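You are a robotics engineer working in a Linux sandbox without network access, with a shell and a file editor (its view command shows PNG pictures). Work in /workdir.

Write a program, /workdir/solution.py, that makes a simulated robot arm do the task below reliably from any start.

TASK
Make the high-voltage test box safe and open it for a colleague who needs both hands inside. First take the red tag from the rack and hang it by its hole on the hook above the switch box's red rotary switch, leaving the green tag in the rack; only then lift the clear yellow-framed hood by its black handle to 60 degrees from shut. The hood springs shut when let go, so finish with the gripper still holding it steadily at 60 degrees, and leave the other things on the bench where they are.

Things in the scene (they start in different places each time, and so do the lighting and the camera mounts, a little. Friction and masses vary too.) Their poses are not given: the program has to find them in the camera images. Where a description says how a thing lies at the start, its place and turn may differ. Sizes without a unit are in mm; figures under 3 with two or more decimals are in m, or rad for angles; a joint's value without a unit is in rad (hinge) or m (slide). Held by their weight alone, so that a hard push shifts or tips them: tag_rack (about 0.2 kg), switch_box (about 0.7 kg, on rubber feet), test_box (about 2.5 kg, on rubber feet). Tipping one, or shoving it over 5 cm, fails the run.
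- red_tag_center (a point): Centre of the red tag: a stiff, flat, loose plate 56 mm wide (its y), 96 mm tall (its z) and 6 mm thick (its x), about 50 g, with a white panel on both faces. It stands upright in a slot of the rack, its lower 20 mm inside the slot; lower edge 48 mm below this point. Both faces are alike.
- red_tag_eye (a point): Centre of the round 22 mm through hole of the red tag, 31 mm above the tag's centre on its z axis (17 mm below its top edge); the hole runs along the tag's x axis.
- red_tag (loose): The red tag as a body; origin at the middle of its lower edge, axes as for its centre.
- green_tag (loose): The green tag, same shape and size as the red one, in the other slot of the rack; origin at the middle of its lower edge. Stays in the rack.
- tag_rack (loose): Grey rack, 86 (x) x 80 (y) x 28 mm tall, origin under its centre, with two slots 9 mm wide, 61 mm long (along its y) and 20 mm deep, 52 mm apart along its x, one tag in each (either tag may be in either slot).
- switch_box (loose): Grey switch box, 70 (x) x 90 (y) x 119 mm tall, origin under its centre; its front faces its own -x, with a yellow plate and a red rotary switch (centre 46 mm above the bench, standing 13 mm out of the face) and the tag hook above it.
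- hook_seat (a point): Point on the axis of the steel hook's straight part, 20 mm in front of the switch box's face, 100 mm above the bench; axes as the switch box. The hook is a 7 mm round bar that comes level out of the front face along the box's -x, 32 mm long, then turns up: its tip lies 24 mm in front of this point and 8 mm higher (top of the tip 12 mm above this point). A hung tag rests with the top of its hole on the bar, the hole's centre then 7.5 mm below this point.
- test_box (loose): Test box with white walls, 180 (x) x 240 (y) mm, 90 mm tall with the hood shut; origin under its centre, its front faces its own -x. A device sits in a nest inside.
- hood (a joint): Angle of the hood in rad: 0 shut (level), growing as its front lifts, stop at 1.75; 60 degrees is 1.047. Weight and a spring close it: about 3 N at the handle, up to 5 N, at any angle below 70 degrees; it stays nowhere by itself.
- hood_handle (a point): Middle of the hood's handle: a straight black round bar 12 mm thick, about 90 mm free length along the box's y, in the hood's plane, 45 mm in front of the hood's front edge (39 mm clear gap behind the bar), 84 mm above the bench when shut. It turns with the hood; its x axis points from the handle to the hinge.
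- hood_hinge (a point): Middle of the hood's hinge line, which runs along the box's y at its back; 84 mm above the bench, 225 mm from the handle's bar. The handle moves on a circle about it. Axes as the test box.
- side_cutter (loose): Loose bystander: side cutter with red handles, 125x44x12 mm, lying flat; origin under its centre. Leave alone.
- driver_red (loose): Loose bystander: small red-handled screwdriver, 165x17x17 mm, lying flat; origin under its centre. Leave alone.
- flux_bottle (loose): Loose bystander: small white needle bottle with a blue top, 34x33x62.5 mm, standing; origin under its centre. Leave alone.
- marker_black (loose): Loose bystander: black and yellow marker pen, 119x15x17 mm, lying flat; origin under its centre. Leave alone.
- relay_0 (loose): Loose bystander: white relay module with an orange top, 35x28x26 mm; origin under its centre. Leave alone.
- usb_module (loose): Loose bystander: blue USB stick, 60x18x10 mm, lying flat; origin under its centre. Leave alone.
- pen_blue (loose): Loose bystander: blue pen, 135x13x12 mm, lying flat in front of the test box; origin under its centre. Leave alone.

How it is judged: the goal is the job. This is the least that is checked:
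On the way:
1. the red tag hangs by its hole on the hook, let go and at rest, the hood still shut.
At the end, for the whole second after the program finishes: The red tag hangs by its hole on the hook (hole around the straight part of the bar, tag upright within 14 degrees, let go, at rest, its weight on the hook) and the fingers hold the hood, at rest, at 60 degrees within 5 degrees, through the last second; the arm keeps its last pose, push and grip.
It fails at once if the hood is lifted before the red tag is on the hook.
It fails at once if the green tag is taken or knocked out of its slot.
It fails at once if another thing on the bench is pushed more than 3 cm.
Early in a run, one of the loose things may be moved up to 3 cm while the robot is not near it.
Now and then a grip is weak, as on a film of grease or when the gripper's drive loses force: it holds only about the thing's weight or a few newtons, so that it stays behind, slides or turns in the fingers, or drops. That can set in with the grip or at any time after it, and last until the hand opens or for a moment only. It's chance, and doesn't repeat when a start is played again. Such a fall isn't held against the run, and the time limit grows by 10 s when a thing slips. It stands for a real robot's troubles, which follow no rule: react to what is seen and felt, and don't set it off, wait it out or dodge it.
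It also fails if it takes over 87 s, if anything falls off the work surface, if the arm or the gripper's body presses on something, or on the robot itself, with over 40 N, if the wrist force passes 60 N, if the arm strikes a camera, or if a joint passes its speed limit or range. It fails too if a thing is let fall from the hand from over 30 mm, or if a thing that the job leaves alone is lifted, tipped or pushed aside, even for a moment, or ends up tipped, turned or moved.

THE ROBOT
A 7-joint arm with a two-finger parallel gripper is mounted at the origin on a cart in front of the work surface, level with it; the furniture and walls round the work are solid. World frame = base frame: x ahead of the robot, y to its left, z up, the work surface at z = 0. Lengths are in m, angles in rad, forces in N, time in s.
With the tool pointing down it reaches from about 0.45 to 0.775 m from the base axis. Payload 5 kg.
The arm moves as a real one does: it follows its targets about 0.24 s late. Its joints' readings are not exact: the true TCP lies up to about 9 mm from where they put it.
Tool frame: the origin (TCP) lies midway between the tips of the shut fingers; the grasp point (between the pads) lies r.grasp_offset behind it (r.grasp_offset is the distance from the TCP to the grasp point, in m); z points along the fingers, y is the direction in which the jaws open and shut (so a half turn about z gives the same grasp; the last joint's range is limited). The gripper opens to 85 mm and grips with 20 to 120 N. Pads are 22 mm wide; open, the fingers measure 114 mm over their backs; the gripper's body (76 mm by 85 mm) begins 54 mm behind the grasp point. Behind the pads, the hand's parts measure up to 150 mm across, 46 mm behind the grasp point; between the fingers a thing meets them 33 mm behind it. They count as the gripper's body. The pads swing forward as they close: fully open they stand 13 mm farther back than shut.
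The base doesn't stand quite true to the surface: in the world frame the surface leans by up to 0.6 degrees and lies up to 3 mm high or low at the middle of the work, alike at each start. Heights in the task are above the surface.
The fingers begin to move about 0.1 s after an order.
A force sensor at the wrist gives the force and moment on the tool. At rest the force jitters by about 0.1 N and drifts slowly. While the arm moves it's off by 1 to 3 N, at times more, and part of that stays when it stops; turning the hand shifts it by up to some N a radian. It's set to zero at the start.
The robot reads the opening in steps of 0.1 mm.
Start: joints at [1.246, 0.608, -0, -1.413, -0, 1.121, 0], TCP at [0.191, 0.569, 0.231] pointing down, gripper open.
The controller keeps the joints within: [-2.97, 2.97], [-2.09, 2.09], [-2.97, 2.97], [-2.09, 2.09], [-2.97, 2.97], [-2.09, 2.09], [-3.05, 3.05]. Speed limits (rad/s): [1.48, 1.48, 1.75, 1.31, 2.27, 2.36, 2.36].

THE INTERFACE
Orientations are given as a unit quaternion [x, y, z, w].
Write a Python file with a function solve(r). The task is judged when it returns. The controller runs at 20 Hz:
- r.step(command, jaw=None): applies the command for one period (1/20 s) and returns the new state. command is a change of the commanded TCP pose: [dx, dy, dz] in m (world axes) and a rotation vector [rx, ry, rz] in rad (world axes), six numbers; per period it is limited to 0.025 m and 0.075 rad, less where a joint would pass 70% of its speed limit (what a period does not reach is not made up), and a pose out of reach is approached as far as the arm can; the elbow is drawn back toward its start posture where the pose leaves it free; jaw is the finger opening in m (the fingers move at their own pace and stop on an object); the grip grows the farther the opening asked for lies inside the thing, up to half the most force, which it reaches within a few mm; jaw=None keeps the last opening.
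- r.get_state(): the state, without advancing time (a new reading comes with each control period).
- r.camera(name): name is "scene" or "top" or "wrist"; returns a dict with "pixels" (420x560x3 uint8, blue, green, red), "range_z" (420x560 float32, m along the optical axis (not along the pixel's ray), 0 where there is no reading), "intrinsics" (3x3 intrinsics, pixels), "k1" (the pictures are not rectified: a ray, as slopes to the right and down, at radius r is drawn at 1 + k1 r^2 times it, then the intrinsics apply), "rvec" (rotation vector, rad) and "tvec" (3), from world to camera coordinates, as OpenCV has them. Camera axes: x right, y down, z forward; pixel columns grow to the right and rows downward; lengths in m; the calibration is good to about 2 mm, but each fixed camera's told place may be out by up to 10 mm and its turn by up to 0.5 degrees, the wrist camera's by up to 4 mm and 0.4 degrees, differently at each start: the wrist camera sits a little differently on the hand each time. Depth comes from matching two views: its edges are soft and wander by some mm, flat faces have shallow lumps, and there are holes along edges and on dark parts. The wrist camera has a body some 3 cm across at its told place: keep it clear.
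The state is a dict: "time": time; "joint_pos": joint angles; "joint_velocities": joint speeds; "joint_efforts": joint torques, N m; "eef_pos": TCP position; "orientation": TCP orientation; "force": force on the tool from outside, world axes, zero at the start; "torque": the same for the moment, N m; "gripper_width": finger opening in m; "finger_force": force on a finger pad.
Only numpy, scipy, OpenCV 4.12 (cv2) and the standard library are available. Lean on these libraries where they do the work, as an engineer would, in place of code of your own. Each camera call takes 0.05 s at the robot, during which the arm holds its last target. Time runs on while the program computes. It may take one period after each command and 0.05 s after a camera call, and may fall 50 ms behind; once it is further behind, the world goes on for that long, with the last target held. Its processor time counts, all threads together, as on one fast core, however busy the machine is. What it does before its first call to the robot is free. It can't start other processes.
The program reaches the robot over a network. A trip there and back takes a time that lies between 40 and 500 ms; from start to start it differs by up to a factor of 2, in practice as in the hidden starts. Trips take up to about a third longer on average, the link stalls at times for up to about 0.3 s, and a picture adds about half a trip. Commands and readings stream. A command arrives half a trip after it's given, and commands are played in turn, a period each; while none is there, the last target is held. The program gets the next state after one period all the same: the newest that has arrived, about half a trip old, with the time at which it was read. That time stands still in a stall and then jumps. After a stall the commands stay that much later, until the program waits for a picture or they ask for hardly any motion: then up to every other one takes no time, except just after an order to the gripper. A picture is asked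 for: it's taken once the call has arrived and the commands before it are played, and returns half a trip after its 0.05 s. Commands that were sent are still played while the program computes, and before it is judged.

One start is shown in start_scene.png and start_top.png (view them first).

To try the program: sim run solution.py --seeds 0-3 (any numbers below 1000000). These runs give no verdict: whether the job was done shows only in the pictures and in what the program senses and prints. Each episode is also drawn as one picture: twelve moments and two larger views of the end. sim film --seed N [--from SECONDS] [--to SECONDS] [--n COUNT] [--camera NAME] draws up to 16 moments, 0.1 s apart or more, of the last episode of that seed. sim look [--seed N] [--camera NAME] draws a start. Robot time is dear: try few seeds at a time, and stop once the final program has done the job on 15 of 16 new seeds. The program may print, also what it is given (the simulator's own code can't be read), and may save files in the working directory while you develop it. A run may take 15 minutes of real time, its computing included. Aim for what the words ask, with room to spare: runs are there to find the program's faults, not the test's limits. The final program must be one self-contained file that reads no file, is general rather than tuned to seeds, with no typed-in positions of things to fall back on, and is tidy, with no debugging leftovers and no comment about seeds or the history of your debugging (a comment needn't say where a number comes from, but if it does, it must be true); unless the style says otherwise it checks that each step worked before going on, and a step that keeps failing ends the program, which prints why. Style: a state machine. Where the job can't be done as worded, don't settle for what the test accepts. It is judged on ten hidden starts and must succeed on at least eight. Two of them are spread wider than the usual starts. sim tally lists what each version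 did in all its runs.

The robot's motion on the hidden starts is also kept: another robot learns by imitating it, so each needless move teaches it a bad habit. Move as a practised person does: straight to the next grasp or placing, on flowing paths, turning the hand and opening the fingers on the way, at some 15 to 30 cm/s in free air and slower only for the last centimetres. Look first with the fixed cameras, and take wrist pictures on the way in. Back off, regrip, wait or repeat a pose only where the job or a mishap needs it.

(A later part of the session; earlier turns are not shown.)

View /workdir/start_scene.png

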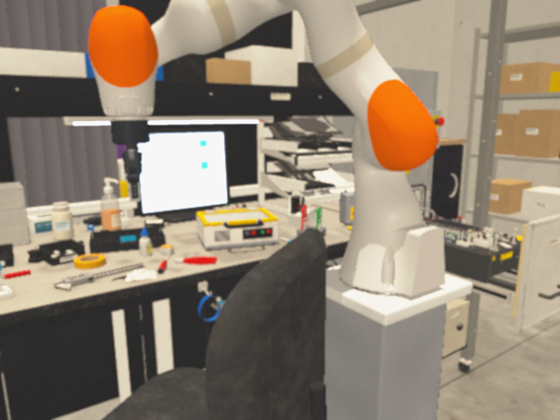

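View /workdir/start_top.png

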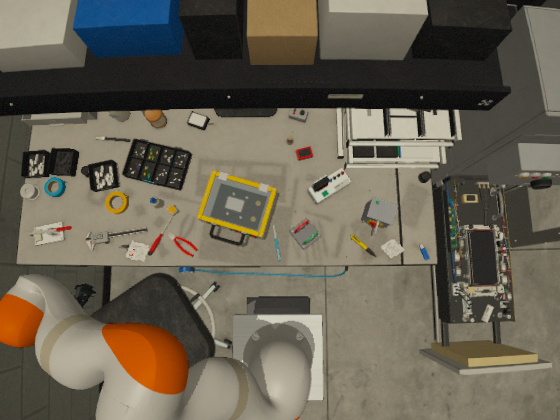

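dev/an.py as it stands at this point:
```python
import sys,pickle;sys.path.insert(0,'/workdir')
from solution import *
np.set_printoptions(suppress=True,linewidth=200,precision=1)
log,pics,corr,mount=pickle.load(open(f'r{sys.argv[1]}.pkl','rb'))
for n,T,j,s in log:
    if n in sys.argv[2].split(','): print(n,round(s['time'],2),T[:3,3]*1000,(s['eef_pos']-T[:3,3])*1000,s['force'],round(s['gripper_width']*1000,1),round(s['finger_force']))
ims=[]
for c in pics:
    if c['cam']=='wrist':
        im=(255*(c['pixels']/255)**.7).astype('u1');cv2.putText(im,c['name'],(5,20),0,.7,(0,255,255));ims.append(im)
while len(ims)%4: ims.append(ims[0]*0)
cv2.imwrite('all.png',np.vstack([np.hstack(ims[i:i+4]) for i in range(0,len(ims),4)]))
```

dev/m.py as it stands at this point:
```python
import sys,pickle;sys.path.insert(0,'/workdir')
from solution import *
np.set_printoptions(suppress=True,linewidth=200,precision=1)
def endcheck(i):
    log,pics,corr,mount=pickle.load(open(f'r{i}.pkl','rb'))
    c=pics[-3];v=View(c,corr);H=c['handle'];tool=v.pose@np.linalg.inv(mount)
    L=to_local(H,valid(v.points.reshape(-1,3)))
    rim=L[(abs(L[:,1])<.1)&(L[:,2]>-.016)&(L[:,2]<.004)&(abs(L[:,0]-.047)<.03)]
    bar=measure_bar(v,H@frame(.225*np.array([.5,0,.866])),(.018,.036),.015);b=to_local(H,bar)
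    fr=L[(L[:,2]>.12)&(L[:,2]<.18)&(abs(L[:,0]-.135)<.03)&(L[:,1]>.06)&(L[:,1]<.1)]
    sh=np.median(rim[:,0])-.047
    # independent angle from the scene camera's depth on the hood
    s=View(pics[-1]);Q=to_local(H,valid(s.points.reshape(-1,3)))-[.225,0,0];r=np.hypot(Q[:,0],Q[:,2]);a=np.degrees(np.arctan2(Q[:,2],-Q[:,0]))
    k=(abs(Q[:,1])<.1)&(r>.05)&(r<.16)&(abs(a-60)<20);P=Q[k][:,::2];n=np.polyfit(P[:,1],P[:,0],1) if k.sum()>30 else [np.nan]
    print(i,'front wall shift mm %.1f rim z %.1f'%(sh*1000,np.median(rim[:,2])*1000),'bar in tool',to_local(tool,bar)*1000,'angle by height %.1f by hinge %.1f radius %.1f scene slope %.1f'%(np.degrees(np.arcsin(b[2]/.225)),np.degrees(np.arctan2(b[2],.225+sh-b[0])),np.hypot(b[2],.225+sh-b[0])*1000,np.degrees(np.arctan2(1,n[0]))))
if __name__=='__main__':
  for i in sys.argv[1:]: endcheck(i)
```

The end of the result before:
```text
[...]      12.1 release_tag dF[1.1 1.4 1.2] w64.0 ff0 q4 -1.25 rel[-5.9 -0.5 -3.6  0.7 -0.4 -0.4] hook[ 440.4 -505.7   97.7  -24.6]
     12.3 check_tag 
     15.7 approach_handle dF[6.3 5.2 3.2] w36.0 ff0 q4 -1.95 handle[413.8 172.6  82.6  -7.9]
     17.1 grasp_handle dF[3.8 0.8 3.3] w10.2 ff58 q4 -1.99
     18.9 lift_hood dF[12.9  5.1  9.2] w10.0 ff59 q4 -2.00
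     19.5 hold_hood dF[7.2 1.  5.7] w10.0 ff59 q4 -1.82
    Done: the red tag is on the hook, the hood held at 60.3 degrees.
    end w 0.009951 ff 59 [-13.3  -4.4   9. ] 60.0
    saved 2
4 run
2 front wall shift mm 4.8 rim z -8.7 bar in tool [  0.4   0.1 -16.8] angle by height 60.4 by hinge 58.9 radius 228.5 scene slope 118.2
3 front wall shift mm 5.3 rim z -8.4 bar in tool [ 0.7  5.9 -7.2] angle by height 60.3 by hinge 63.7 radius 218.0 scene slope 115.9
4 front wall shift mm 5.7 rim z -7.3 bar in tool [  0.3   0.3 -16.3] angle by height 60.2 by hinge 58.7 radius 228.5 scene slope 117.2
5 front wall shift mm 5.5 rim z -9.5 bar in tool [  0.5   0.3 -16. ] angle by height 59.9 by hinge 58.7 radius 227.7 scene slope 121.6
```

```bash
cd /workdir/dev; python3 an.py 5 grasp_tag,carry_tag | awk '($2>5.9&&$2<7.1)||($2>9.9&&$2<11.1)'; python3 an.py 4 lift_hood,hold_hood | awk 'NR%2'; python3 an.py 3 grasp_handle,lift_hood | head -50
```

View /workdir/dev/all.png

```text
grasp_tag 5.92 [ 474.1 -221.3   64.8] [-0.   0.   2.7] [-0.   3.7 -0.5] 74.0 0
grasp_tag 5.97 [ 474.1 -221.3   64.8] [-0.1 -0.   1.7] [ 0.4  3.7 -0.2] 74.0 0
grasp_tag 6.02 [ 474.1 -221.3   64.8] [-0.  -0.   1.2] [0.2 4.  0. ] 74.0 0
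grasp_tag 6.07 [ 474.1 -221.3   64.8] [-0.  -0.   0.8] [ 0.3  4.1 -0.3] 74.0 0
grasp_tag 6.12 [ 474.1 -221.3   64.8] [-0.  -0.   0.5] [ 0.2  3.9 -0.5] 69.4 0
grasp_tag 6.17 [ 474.1 -221.3   64.8] [-0.  -0.   0.3] [ 0.3  4.1 -0.3] 62.4 0
grasp_tag 6.22 [ 474.1 -221.3   64.8] [-0.  -0.   0.2] [0.5 4.8 0.9] 56.2 1
carry_tag 6.28 [ 474.1 -221.3   64.8] [ 0.2 -0.   0.4] [-1.   5.5 12.2] 55.0 53
carry_tag 6.33 [ 474.1 -221.3   66.6] [ 0.2 -0.  -1.4] [-1.1  5.5 13.5] 55.0 53
carry_tag 6.38 [ 474.1 -221.3   70. ] [ 0.2 -0.1 -4.8] [-1.2  5.6 14.1] 55.0 53
carry_tag 6.42 [ 474.1 -221.3   74. ] [ 0.2 -0.  -8.8] [-0.6  4.7  3.5] 55.0 54
carry_tag 6.47 [ 474.1 -221.3   77.9] [  0.1  -0.  -12.8] [0.5 3.9 1. ] 55.1 50
carry_tag 6.53 [ 474.1 -221.3   81.9] [  0.    0.  -16.5] [ 0.4  4.  -1.1] 55.9 9
carry_tag 6.57 [ 474.1 -221.3   86. ] [ -0.    0.  -19.9] [ 0.3  4.5 -0.7] 56.0 2
carry_tag 6.62 [ 474.1 -221.3   91.5] [ -0.    0.  -23.5] [ 0.3  4.  -0.7] 56.0 1
carry_tag 6.67 [ 474.1 -221.3   98.7] [ -0.1   0.  -28.8] [ 0.2  3.5 -0.6] 56.0 1
carry_tag 6.72 [ 474.1 -221.3  107.6] [ -0.   -0.  -34.5] [-0.2  4.7 -0.6] 56.0 1
carry_tag 6.78 [ 474.1 -221.3  118.2] [  0.    0.  -41.9] [ 0.   4.1 -1.5] 56.0 1
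carry_tag 6.82 [ 474.1 -221.3  130.5] [  0.    0.  -51.1] [ 0.1  4.6 -1.5] 56.0 1
carry_tag 6.88 [ 474.1 -221.3  143.7] [  0.1   0.  -59. ] [ 0.4  4.4 -1.6] 56.0 1
carry_tag 6.92 [ 474.1 -221.3  155.2] [  0.1   0.  -65. ] [ 1.1  4.9 -0.3] 56.0 1
carry_tag 6.97 [ 474.1 -221.7  164.9] [  0.2   0.3 -67.9] [ 1.6  3.6 -0.9] 55.9 1
carry_tag 7.03 [ 474.  -223.1  173.4] [  0.3   1.7 -68.2] [ 0.6  4.3 -0.7] 50.7 0
grasp_tag 9.95 [ 473.7 -221.8   64.9] [ 0.  -0.   1.1] [0.1 3.7 0. ] 74.0 0
grasp_tag 10.0 [ 473.7 -221.8   64.9] [ 0.  -0.   0.7] [ 0.2  3.8 -0. ] 69.4 0
grasp_tag 10.04 [ 473.7 -221.8   64.9] [0.  0.  0.5] [-0.1  3.9 -0.2] 63.6 0
grasp_tag 10.09 [ 473.7 -221.8   64.9] [-0.  -0.   0.3] [-0.4  4.7  0.1] 56.2 0
grasp_tag 10.14 [ 473.7 -221.8   64.9] [ 0.2 -0.   0.5] [-0.8  5.7 13.8] 55.0 53
carry_tag 10.2 [ 473.7 -221.8   64.9] [ 0.2 -0.   0.4] [-1.4  5.9 15.8] 55.0 53
carry_tag 10.25 [ 473.7 -221.8   66.6] [ 0.3 -0.  -1.3] [-1.5  5.9 16.8] 55.0 53
carry_tag 10.3 [ 473.7 -221.8   70. ] [ 0.2 -0.1 -4.8] [-0.7  4.8  3.7] 55.0 54
carry_tag 10.35 [ 473.7 -221.8   74. ] [ 0.2 -0.1 -8.9] [0.4 4.5 2.8] 55.1 50
carry_tag 10.39 [ 473.7 -221.8   77.9] [  0.   -0.  -12.9] [ 0.   4.  -0.8] 55.9 10
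carry_tag 10.45 [ 473.7 -221.8   81.9] [ -0.    0.  -16.5] [ 0.   4.  -0.8] 56.0 2
carry_tag 10.5 [ 473.7 -221.8   85.9] [ -0.1   0.  -19.6] [-0.4  3.7 -0.9] 56.0 2
carry_tag 10.55 [ 473.7 -221.8   91.4] [ -0.1   0.  -23.4] [-0.3  4.  -0.6] 56.0 2
carry_tag 10.59 [ 473.7 -221.8   98.6] [ -0.    0.  -28.7] [-0.2  3.7 -1.3] 56.0 1
carry_tag 10.65 [ 473.7 -221.8  107.4] [  0.   -0.  -34.4] [-0.2  3.5 -0.7] 56.0 1
carry_tag 10.69 [ 473.7 -221.8  118. ] [ -0.    0.  -42.3] [-0.2  3.4 -0.4] 56.0 1
carry_tag 10.75 [ 473.7 -221.8  130.3] [  0.   -0.  -50.3] [ 0.2  2.9 -1.5] 56.0 1
carry_tag 10.8 [ 473.7 -221.8  143.4] [  0.   -0.  -58.8] [ 0.5  3.3 -1.3] 56.0 1
carry_tag 10.84 [ 473.7 -221.8  154.8] [  0.1  -0.  -65.7] [ 0.2  3.5 -1.6] 56.0 1
carry_tag 10.89 [ 473.6 -222.1  164.5] [  0.1   0.2 -68.8] [-0.6  4.  -1.3] 55.9 1
carry_tag 10.94 [ 473.6 -223.5  173. ] [  0.2   1.6 -69.4] [ 0.7  4.3 -0.8] 51.5 0
carry_tag 11.0 [ 473.5 -226.1  180.2] [  0.6   4.2 -65.8] [ 0.8  5.4 -0.3] 46.1 0
lift_hood 17.02 [467.7 113.5  59.6] [-0.3 -0.1 -0. ] [-3.8 -0.   2. ] 10.2 58
lift_hood 17.12 [467.9 113.5  64.5] [-0.5 -0.1 -5. ] [-4. -0.  2.] 10.2 58
lift_hood 17.23 [468.4 113.6  72.3] [ -1.   -0.2 -12.8] [-4.   0.1  2.1] 10.2 58
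lift_hood 17.32 [469.1 113.7  80.5] [ -1.8  -0.3 -20.9] [-3.6  0.3  1.2] 10.2 58
lift_hood 17.43 [470.9 114.   93.6] [ -3.6  -0.7 -32.3] [-3.1  0.6 -4.3] 10.2 58
lift_hood 17.52 [474.4 114.6 110.8] [ -6.9  -1.2 -45.7] [-4.   0.4 -4.4] 10.2 58
lift_hood 17.62 [479.  115.4 127.8] [-11.2  -2.  -56. ] [-5.5 -0.5 -4.3] 10.2 58
lift_hood 17.73 [484.9 116.3 144.4] [-16.3  -2.8 -63.6] [-8.4 -0.8 -6.8] 10.2 58
lift_hood 17.82 [491.9 117.5 160.5] [-21.6  -3.8 -68.5] [-9.  -0.9 -4.8] 10.2 58
lift_hood 17.93 [499.9 118.9 176.1] [-26.2  -4.6 -68.2] [-10.4  -1.6  -4.6] 10.2 58
lift_hood 18.02 [509.1 120.4 191. ] [-30.9  -5.4 -67.5] [-12.6  -3.4  -0.2] 10.1 58
lift_hood 18.12 [519.3 122.1 205.3] [-35.5  -6.2 -65.7] [-10.1  -1.6  -1.6] 10.1 58
lift_hood 18.23 [530.5 124.  218.7] [-40.   -6.9 -63.4] [-9.3 -2.6 -1.5] 10.1 58
lift_hood 18.31 [542.6 126.  231.4] [-45.7  -7.9 -63.1] [-9.9 -2.3 -0.2] 10.1 58
lift_hood 18.43 [555.6 128.2 243.1] [-48.5  -8.4 -57.3] [-13.1  -2.9   3.4] 10.1 58
lift_hood 18.52 [567.7 130.2 252.6] [-50.7  -8.8 -52.5] [-11.1  -2.2   0.1] 10.1 58
lift_hood 18.62 [575.3 131.5 258. ] [-47.4  -8.3 -44.3] [-12.3  -4.6   3. ] 10.1 58
lift_hood 18.73 [581.2 132.5 261.9] [-41.5  -7.3 -35.4] [-9.4 -4.5  5. ] 10.0 58
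hold_hood 18.82 [582.7 132.7 262.8] [-30.8  -5.5 -24.8] [-8.9 -4.3  4.3] 10.0 59
hold_hood 18.93 [582.7 132.7 262.8] [-20.2  -3.7 -15.6] [-10.6  -5.6   5.9] 10.0 59
hold_hood 18.97 [582.7 132.7 262.8] [-16.5  -3.1 -12.5] [-10.5  -5.    5.2] 10.0 59
hold_hood 18.97 [582.7 132.7 262.8] [-16.5  -3.1 -12.5] [-10.5  -5.    5.2] 10.0 59
hold_hood 19.23 [582.7 132.7 262.8] [-3.2 -0.9 -2.2] [-10.1  -5.8   9.1] 10.0 59
grasp_handle 14.53 [482.4 103.8 140.3] [ 0.9 -3.   4.4] [-0.3  0.5 -0.6] 36.0 0
grasp_handle 14.57 [483.3 105.2 139.8] [-0.2 -3.6  3.7] [-0.2 -0.3 -0.5] 36.0 0
grasp_handle 14.63 [484.9 108.  138.9] [-2.1 -5.5  3.5] [-0.2 -0.2 -0.5] 36.0 0
grasp_handle 14.68 [487.3 112.2 137.4] [-4.6 -9.3  4.4] [-0.3 -0.4 -0.6] 36.0 0
grasp_handle 14.73 [490.4 117.8 135.5] [ -7.7 -14.4   5.7] [-0.6 -0.1  0. ] 36.0 0
grasp_handle 14.78 [494.2 124.7 133.2] [-11.3 -20.8   7.6] [-0.5 -0.5 -0.1] 36.0 0
grasp_handle 14.82 [497.4 130.9 131.2] [-13.9 -25.8   9. ] [-0.8 -1.   0. ] 36.0 0
grasp_handle 14.88 [499.7 135.6 129.1] [-14.9 -28.1  10.2] [-1.1 -1.2  0.5] 36.0 0
grasp_handle 14.93 [501.4 139.  126. ] [-15.1 -28.9  12.4] [-1.  -1.3 -0.1] 36.0 0
grasp_handle 14.98 [502.5 141.1 121.9] [-13.6 -26.5  14.8] [-0.3 -0.5 -0.1] 36.0 0
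grasp_handle 15.03 [502.9 142.1 116.9] [-11.9 -23.7  18.5] [-0.7 -1.2 -0.6] 36.0 0
grasp_handle 15.07 [502.9 142.2 110.5] [ -9.5 -19.1  23.1] [-0.4 -0.7  0.3] 36.0 0
grasp_handle 15.12 [502.9 142.2 102.5] [ -7.2 -14.7  29. ] [0.9 0.4 0.7] 36.0 0
grasp_handle 15.18 [502.9 142.2  93.6] [ -5.2 -10.9  35.1] [0.8 0.8 1.7] 36.0 0
grasp_handle 15.22 [502.9 142.2  85.1] [-3.7 -7.7 40.4] [-0.5  0.3  0.5] 36.0 0
grasp_handle 15.28 [502.9 142.2  77.9] [-2.5 -5.3 43.3] [-0.7  0.   0.7] 36.0 0
grasp_handle 15.33 [502.9 142.2  72.5] [-1.5 -3.4 42.5] [ 0.2  0.5 -0. ] 36.0 0
grasp_handle 15.37 [502.9 142.2  68.5] [-1.  -2.6 42.5] [1.1 0.9 0.6] 36.0 0
grasp_handle 15.43 [502.9 142.2  64.5] [-0.5 -1.5 37.4] [-0.1  0.2  0.2] 36.0 0
grasp_handle 15.48 [502.9 142.2  61.2] [-0.2 -1.  33.9] [ 0.6  0.1 -0.1] 36.0 0
grasp_handle 15.53 [502.9 142.2  59.5] [-0.1 -0.6 30.1] [ 0.8  0.  -0.8] 36.0 0
grasp_handle 15.57 [502.9 142.2  59.5] [-0.  -0.4 25.1] [-0.9 -1.2  6.9] 36.0 3
grasp_handle 15.62 [502.9 142.2  59.5] [ 0.2 -0.2 19. ] [-6.3 -4.8 36. ] 36.1 15
grasp_handle 15.68 [502.9 142.2  59.5] [ 0.5 -0.2 14.7] [-10.5  -8.   55.5] 36.1 23
grasp_handle 15.72 [502.9 142.2  59.5] [ 0.6 -1.1 10.8] [  0.1 -14.5  13. ] 36.1 5
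grasp_handle 15.77 [502.9 142.2  59.5] [ 0.3 -0.7  7.8] [-0.7 -3.8  1.6] 36.1 2
grasp_handle 15.82 [502.9 142.2  59.5] [ 0.1 -0.4  4.9] [-1.  -6.2  4. ] 36.1 3
grasp_handle 15.88 [502.9 142.2  59.5] [ 0.  -0.4  3.1] [-0.9 -6.2  4.5] 36.1 3
grasp_handle 15.93 [502.9 142.2  59.5] [-0.  -0.4  2.1] [-0.9 -6.2  5. ] 36.1 3
grasp_handle 15.97 [502.9 142.2  59.5] [ 0.  -0.4  1.7] [-0.8 -6.4  4.9] 36.1 3
grasp_handle 16.02 [502.9 142.2  59.5] [ 0.  -0.4  1.1] [ 1.2 -7.   3.6] 35.5 3
grasp_handle 16.07 [502.9 142.2  59.5] [ 0.2 -0.5  0.7] [ 2.1 -7.2  2. ] 28.9 3
grasp_handle 16.12 [502.9 142.2  59.5] [ 0.2 -0.5  0.6] [ 2.3 -7.   1.7] 22.8 3
grasp_handle 16.18 [502.9 142.2  59.5] [ 0.1 -0.5  0.4] [-14.5   0.9   3.3] 14.2 23
grasp_handle 16.23 [502.9 142.2  59.5] [-0.6 -0.2  0.1] [-8.8 -0.3  6. ] 11.3 54
lift_hood 16.27 [502.9 142.2  59.5] [-0.8 -0.1 -0. ] [-10.8  -1.2   5.5] 10.4 74
lift_hood 16.32 [503.  142.1  61.2] [-0.9 -0.1 -1.8] [-10.9  -1.1   5.8] 10.4 74
lift_hood 16.38 [503.1 142.1  64.4] [-1. -0. -5.] [-10.8  -1.2   6.1] 10.4 74
lift_hood 16.43 [503.4 142.   68.3] [-1.3  0.  -9. ] [-10.9  -1.    5.9] 10.4 74
lift_hood 16.48 [503.6 141.9  72.2] [ -1.5   0.1 -12.7] [-10.5  -0.9   4.9] 10.4 74
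lift_hood 16.53 [503.9 141.8  76.1] [ -1.8   0.2 -16. ] [-10.1  -0.7   1.4] 10.4 74
lift_hood 16.57 [504.3 141.6  80.4] [ -2.2   0.3 -19.4] [-9.1 -0.3 -3. ] 10.4 74
lift_hood 16.62 [505.  141.4  86.2] [ -2.9   0.5 -23.5] [-9.8  0.6 -3.5] 10.4 74
lift_hood 16.68 [506.  141.   93.5] [ -3.8   0.9 -28.6] [-9.   0.1 -3.8] 10.4 74
lift_hood 16.72 [507.5 140.5 102.1] [ -5.1   1.4 -34.9] [-8.4 -0.2 -3.8] 10.4 74
lift_hood 16.77 [509.3 139.8 110.7] [ -6.7   2.  -40.3] [-8.4  0.6 -5. ] 10.4 74
lift_hood 16.82 [511.4 139.  119.2] [ -8.4   2.5 -45. ] [-8.7 -0.3 -5.3] 10.4 72
lift_hood 16.88 [513.7 138.2 127.7] [-10.    3.1 -47.1] [-7.3 -6.7 -5.9] 10.4 67
lift_hood 16.93 [516.4 137.2 136. ] [-11.8   3.7 -50.6] [-7.1 -0.5 -4.1] 10.4 66
lift_hood 16.98 [519.3 136.1 144.2] [-13.7   4.4 -52.4] [-7.7  0.1 -4.7] 10.4 65
```

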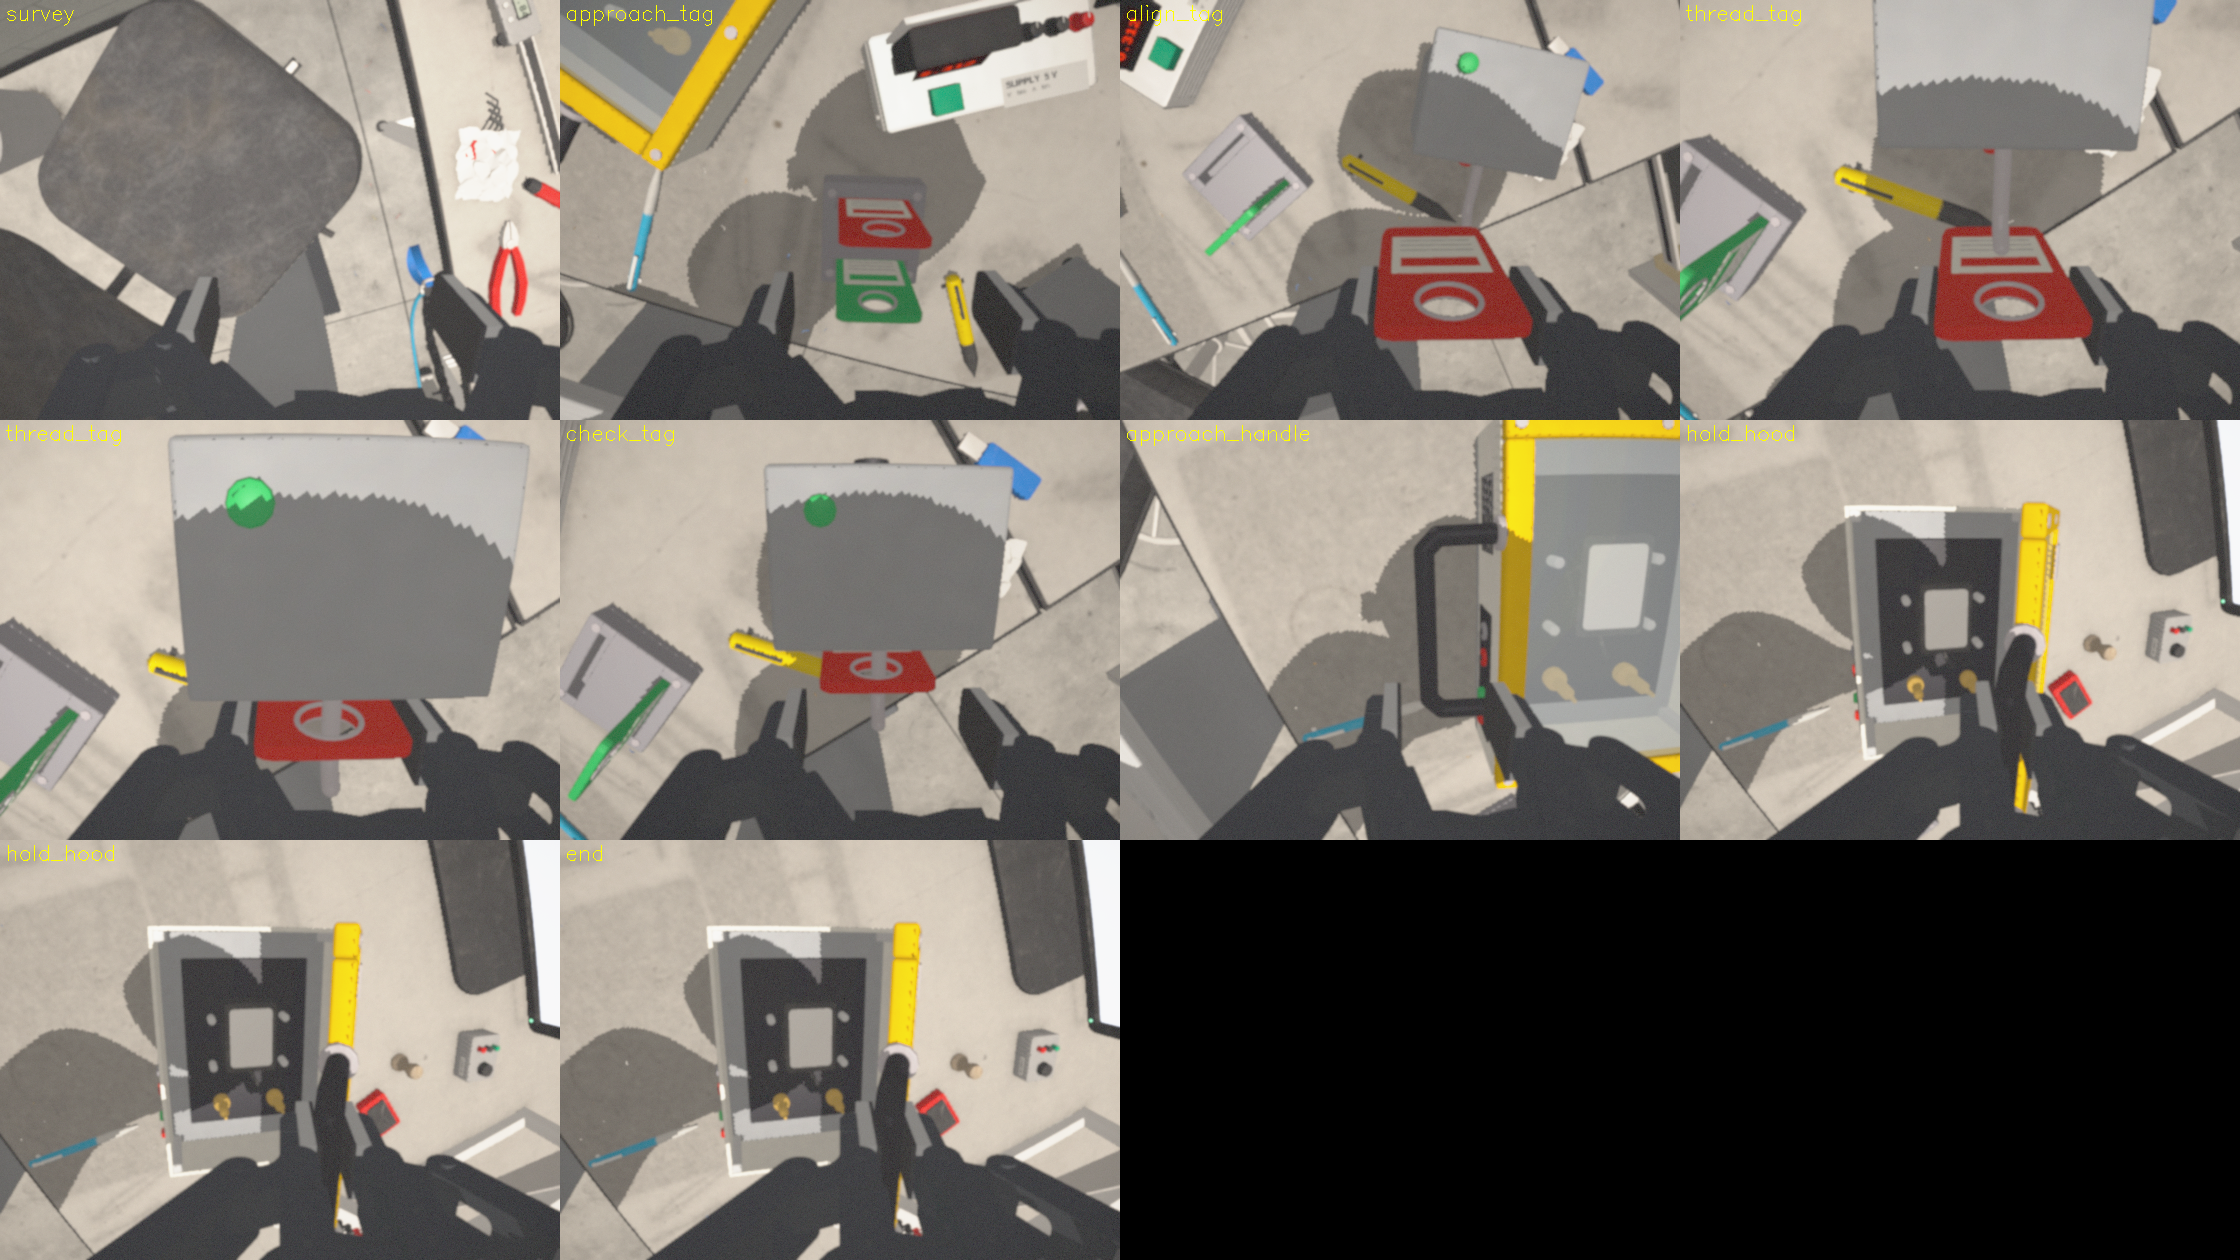

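```bash
cd /workdir/dev; cat > m3.py <<'E'
from m import *
ims=[]
for i in range(6):
    log,pics,corr,mount=pickle.load(open(f'r{i}.pkl','rb'))
    H=pics[-1]['handle'];im=np.full((400,600,3),255,'u1');im2=im.copy()
    for c,col in(([p for p in pics if p['name']=='approach_handle'][0],(0,0,255)),(pics[-3],(0,0,0))):
        v=View(c,corr);L=to_local(H,valid(v.points.reshape(-1,3)))
        if col[2]:
            h=L[(L[:,0]>-.008)&(L[:,0]<.03)&(L[:,2]>-.002)&(L[:,2]<.01)&(abs(L[:,1])<.12)];a=h[(h[:,0]>.014)];print(i,np.percentile(h[:,1],[1,99])*1000,np.median(a[a[:,1]>a[:,1].max()-.02,1])*1000,np.median(a[a[:,1]<a[:,1].min()+.02,1])*1000)
        for p in L[(L[:,1]>0.005)&(L[:,1]<.04)]: cv2.circle(im,(int(60+p[0]*4000),int(40-p[2]*3800)),0,col)
    cv2.line(im,(240,0),(240,400),(255,0,0));ims.append(im)
cv2.imwrite('all.png',np.vstack([np.hstack(ims[:3]),np.hstack(ims[3:])]))
E
python3 m3.py
```

View /workdir/dev/all.png

```text
0 [-57.6  60. ] 56.15080148458923 -51.64221129820632
1 [-55.   60.6] 56.678314579674755 -50.65471938806872
2 [-57.6  60.7] 56.59127192127365 -110.35273107350667
3 [-99.9  17.8] 13.778873026029558 -94.1836873927375
4 [-55.6  59.7] 55.37452252076874 -50.96658486309375
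5 [-56.3  60. ] 56.364356569622 -51.324293117544386
```

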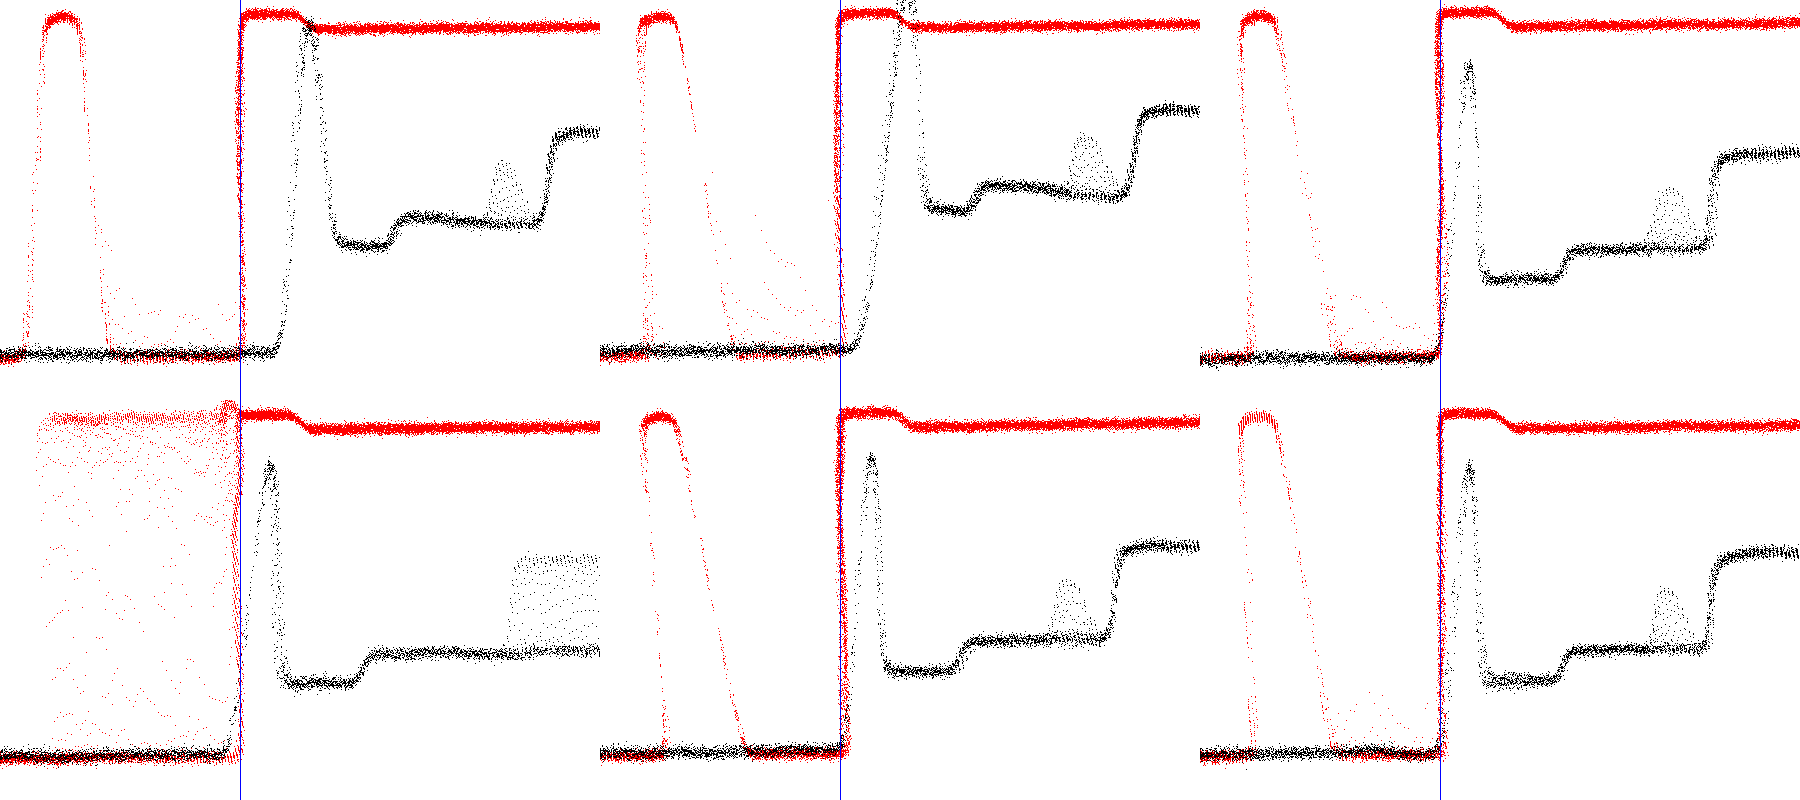

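```bash
cd /workdir/dev; cat > m4.py <<'E'
from m import *
def prof(i,step=3):
    log,pics,corr,mount=pickle.load(open(f'r{i}.pkl','rb'));H=pics[-1]['handle'];L=[l for l in log if l[0] in('lift_hood','hold_hood','end')]
    f0=[l for l in log if l[0]=='grasp_handle'][-6][3]['force'];lean0=None;out=[]
    for n,T,j,s in L[:70:step]:
        tool=frame_of(Rotation.from_quat(s['orientation']).as_matrix(),s['eef_pos']);t=np.linalg.inv(H)@tool
        lean=np.arctan2(-t[0,2],-t[2,2]);lean0=lean if lean0 is None else lean0
        b=to_world(t,[0,0,-.0237])-[.225,0,0];a=np.arctan2(b[2],-b[0]);b=to_world(t,[0,0,-.0237+.006*(a+lean0-lean)])-[.225,0,0];a=np.arctan2(b[2],-b[0])
        f=(s['force']-f0)@H[:3,:3];u=np.array([-np.cos(a),0,np.sin(a)]);w=np.array([np.sin(a),0,np.cos(a)])
        out.append([np.degrees(a),(np.hypot(b[0],b[2])-.225)*1000,f@u,f@w,f[1]])
    print(i);print(np.array(out).T)
if __name__=='__main__':
  for i in sys.argv[1:]: prof(i)
E
python3 m4.py 2 4 5
```

```text
2
[[ 0.   0.   0.7  2.9  6.4 11.7 17.7 23.7 30.5 36.9 43.4 49.8 54.8 58.  59.2 59.8 59.9 59.9 59.9 59.9 59.9 59.9]
 [ 0.3  0.3  0.4  0.4  0.3 -0.4 -0.9 -1.2 -1.4 -1.5 -1.5 -1.5 -1.1 -0.5 -0.1  0.1  0.1  0.1  0.1  0.1  0.1  0.1]
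 [ 5.1  5.2  5.1  7.9  9.5  8.9  8.7 12.1 13.8 12.9 17.1 17.2 12.4 13.2 12.3 13.9 14.  13.9 13.9 14.  14.2 14.2]
 [ 2.8  2.8 -3.7 -4.8 -6.7 -5.9 -4.6 -5.8 -5.  -6.5 -7.1 -6.  -6.6 -6.5 -7.5 -6.1 -6.  -6.  -6.  -6.2 -6.  -6. ]
 [ 0.1  0.1  1.1  0.5  1.2 -1.9 -0.6 -2.3 -2.1 -3.3 -5.4 -6.  -6.1 -5.7 -5.1 -5.5 -5.6 -5.6 -5.7 -5.6 -5.6 -5.6]]
4
[[-0.  -0.   0.   0.8  3.   6.1 12.  17.7 24.4 30.4 37.3 43.8 50.1 54.8 54.8 59.3 59.8 59.8 59.8 59.8 59.8 59.8]
 [ 0.3  0.3  0.3  0.3  0.5  0.4 -0.2 -0.7 -1.  -1.2 -1.4 -1.6 -1.5 -1.1 -1.1 -0.1  0.1  0.1  0.2  0.2  0.1  0.1]
 [ 3.9  4.1  3.6  3.6  5.5 11.1  9.6  9.2  8.3 12.   9.3 11.6  9.6 11.  11.  13.2 12.8 12.7 12.7 12.8 12.9 12.9]
 [ 2.3  2.2  1.5 -4.9 -4.4 -7.  -6.5 -4.7 -5.2 -4.4 -6.7 -5.2 -4.4 -6.1 -6.1 -5.1 -5.6 -5.6 -5.5 -5.7 -5.6 -5.6]
 [ 0.1  0.2  0.4  0.3 -0.1 -0.3 -0.4 -0.4 -1.5 -2.  -0.9 -3.8 -3.3 -3.7 -3.7 -4.7 -4.1 -4.1 -4.1 -4.1 -4.1 -4.1]]
5
[[ 0.   0.   0.4  1.9  5.   9.5 15.3 21.2 28.3 34.8 41.3 47.4 53.3 57.2 59.  59.8 59.8 59.8 59.8 59.8 59.8 59.8]
 [ 0.2  0.2  0.2  0.2  0.2 -0.2 -0.8 -1.2 -1.4 -1.6 -1.6 -1.7 -1.3 -0.7 -0.3 -0.2 -0.2 -0.2 -0.2 -0.2 -0.2 -0.2]
 [ 2.4  2.4  1.9  3.4  5.6  6.6  9.6  9.4  5.8  5.6  6.4 11.5  9.4  8.8  5.  -0.9 -0.9 -0.9 -0.9 -0.7 -0.8 -0.8]
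 [ 1.8  2.2 -3.6 -4.7 -7.3 -5.6 -6.  -4.5 -4.1 -5.8 -7.9 -6.9 -4.9 -5.4 -5.3 -5.6 -5.6 -5.6 -5.7 -5.6 -5.6 -5.5]
 [ 0.4  0.1  1.4  1.3  0.9 -1.3 -2.1 -3.  -2.6 -3.2 -3.8 -4.6 -6.2 -6.5 -5.7 -4.6 -4.8 -4.7 -4.7 -4.6 -4.6 -4.6]]
```

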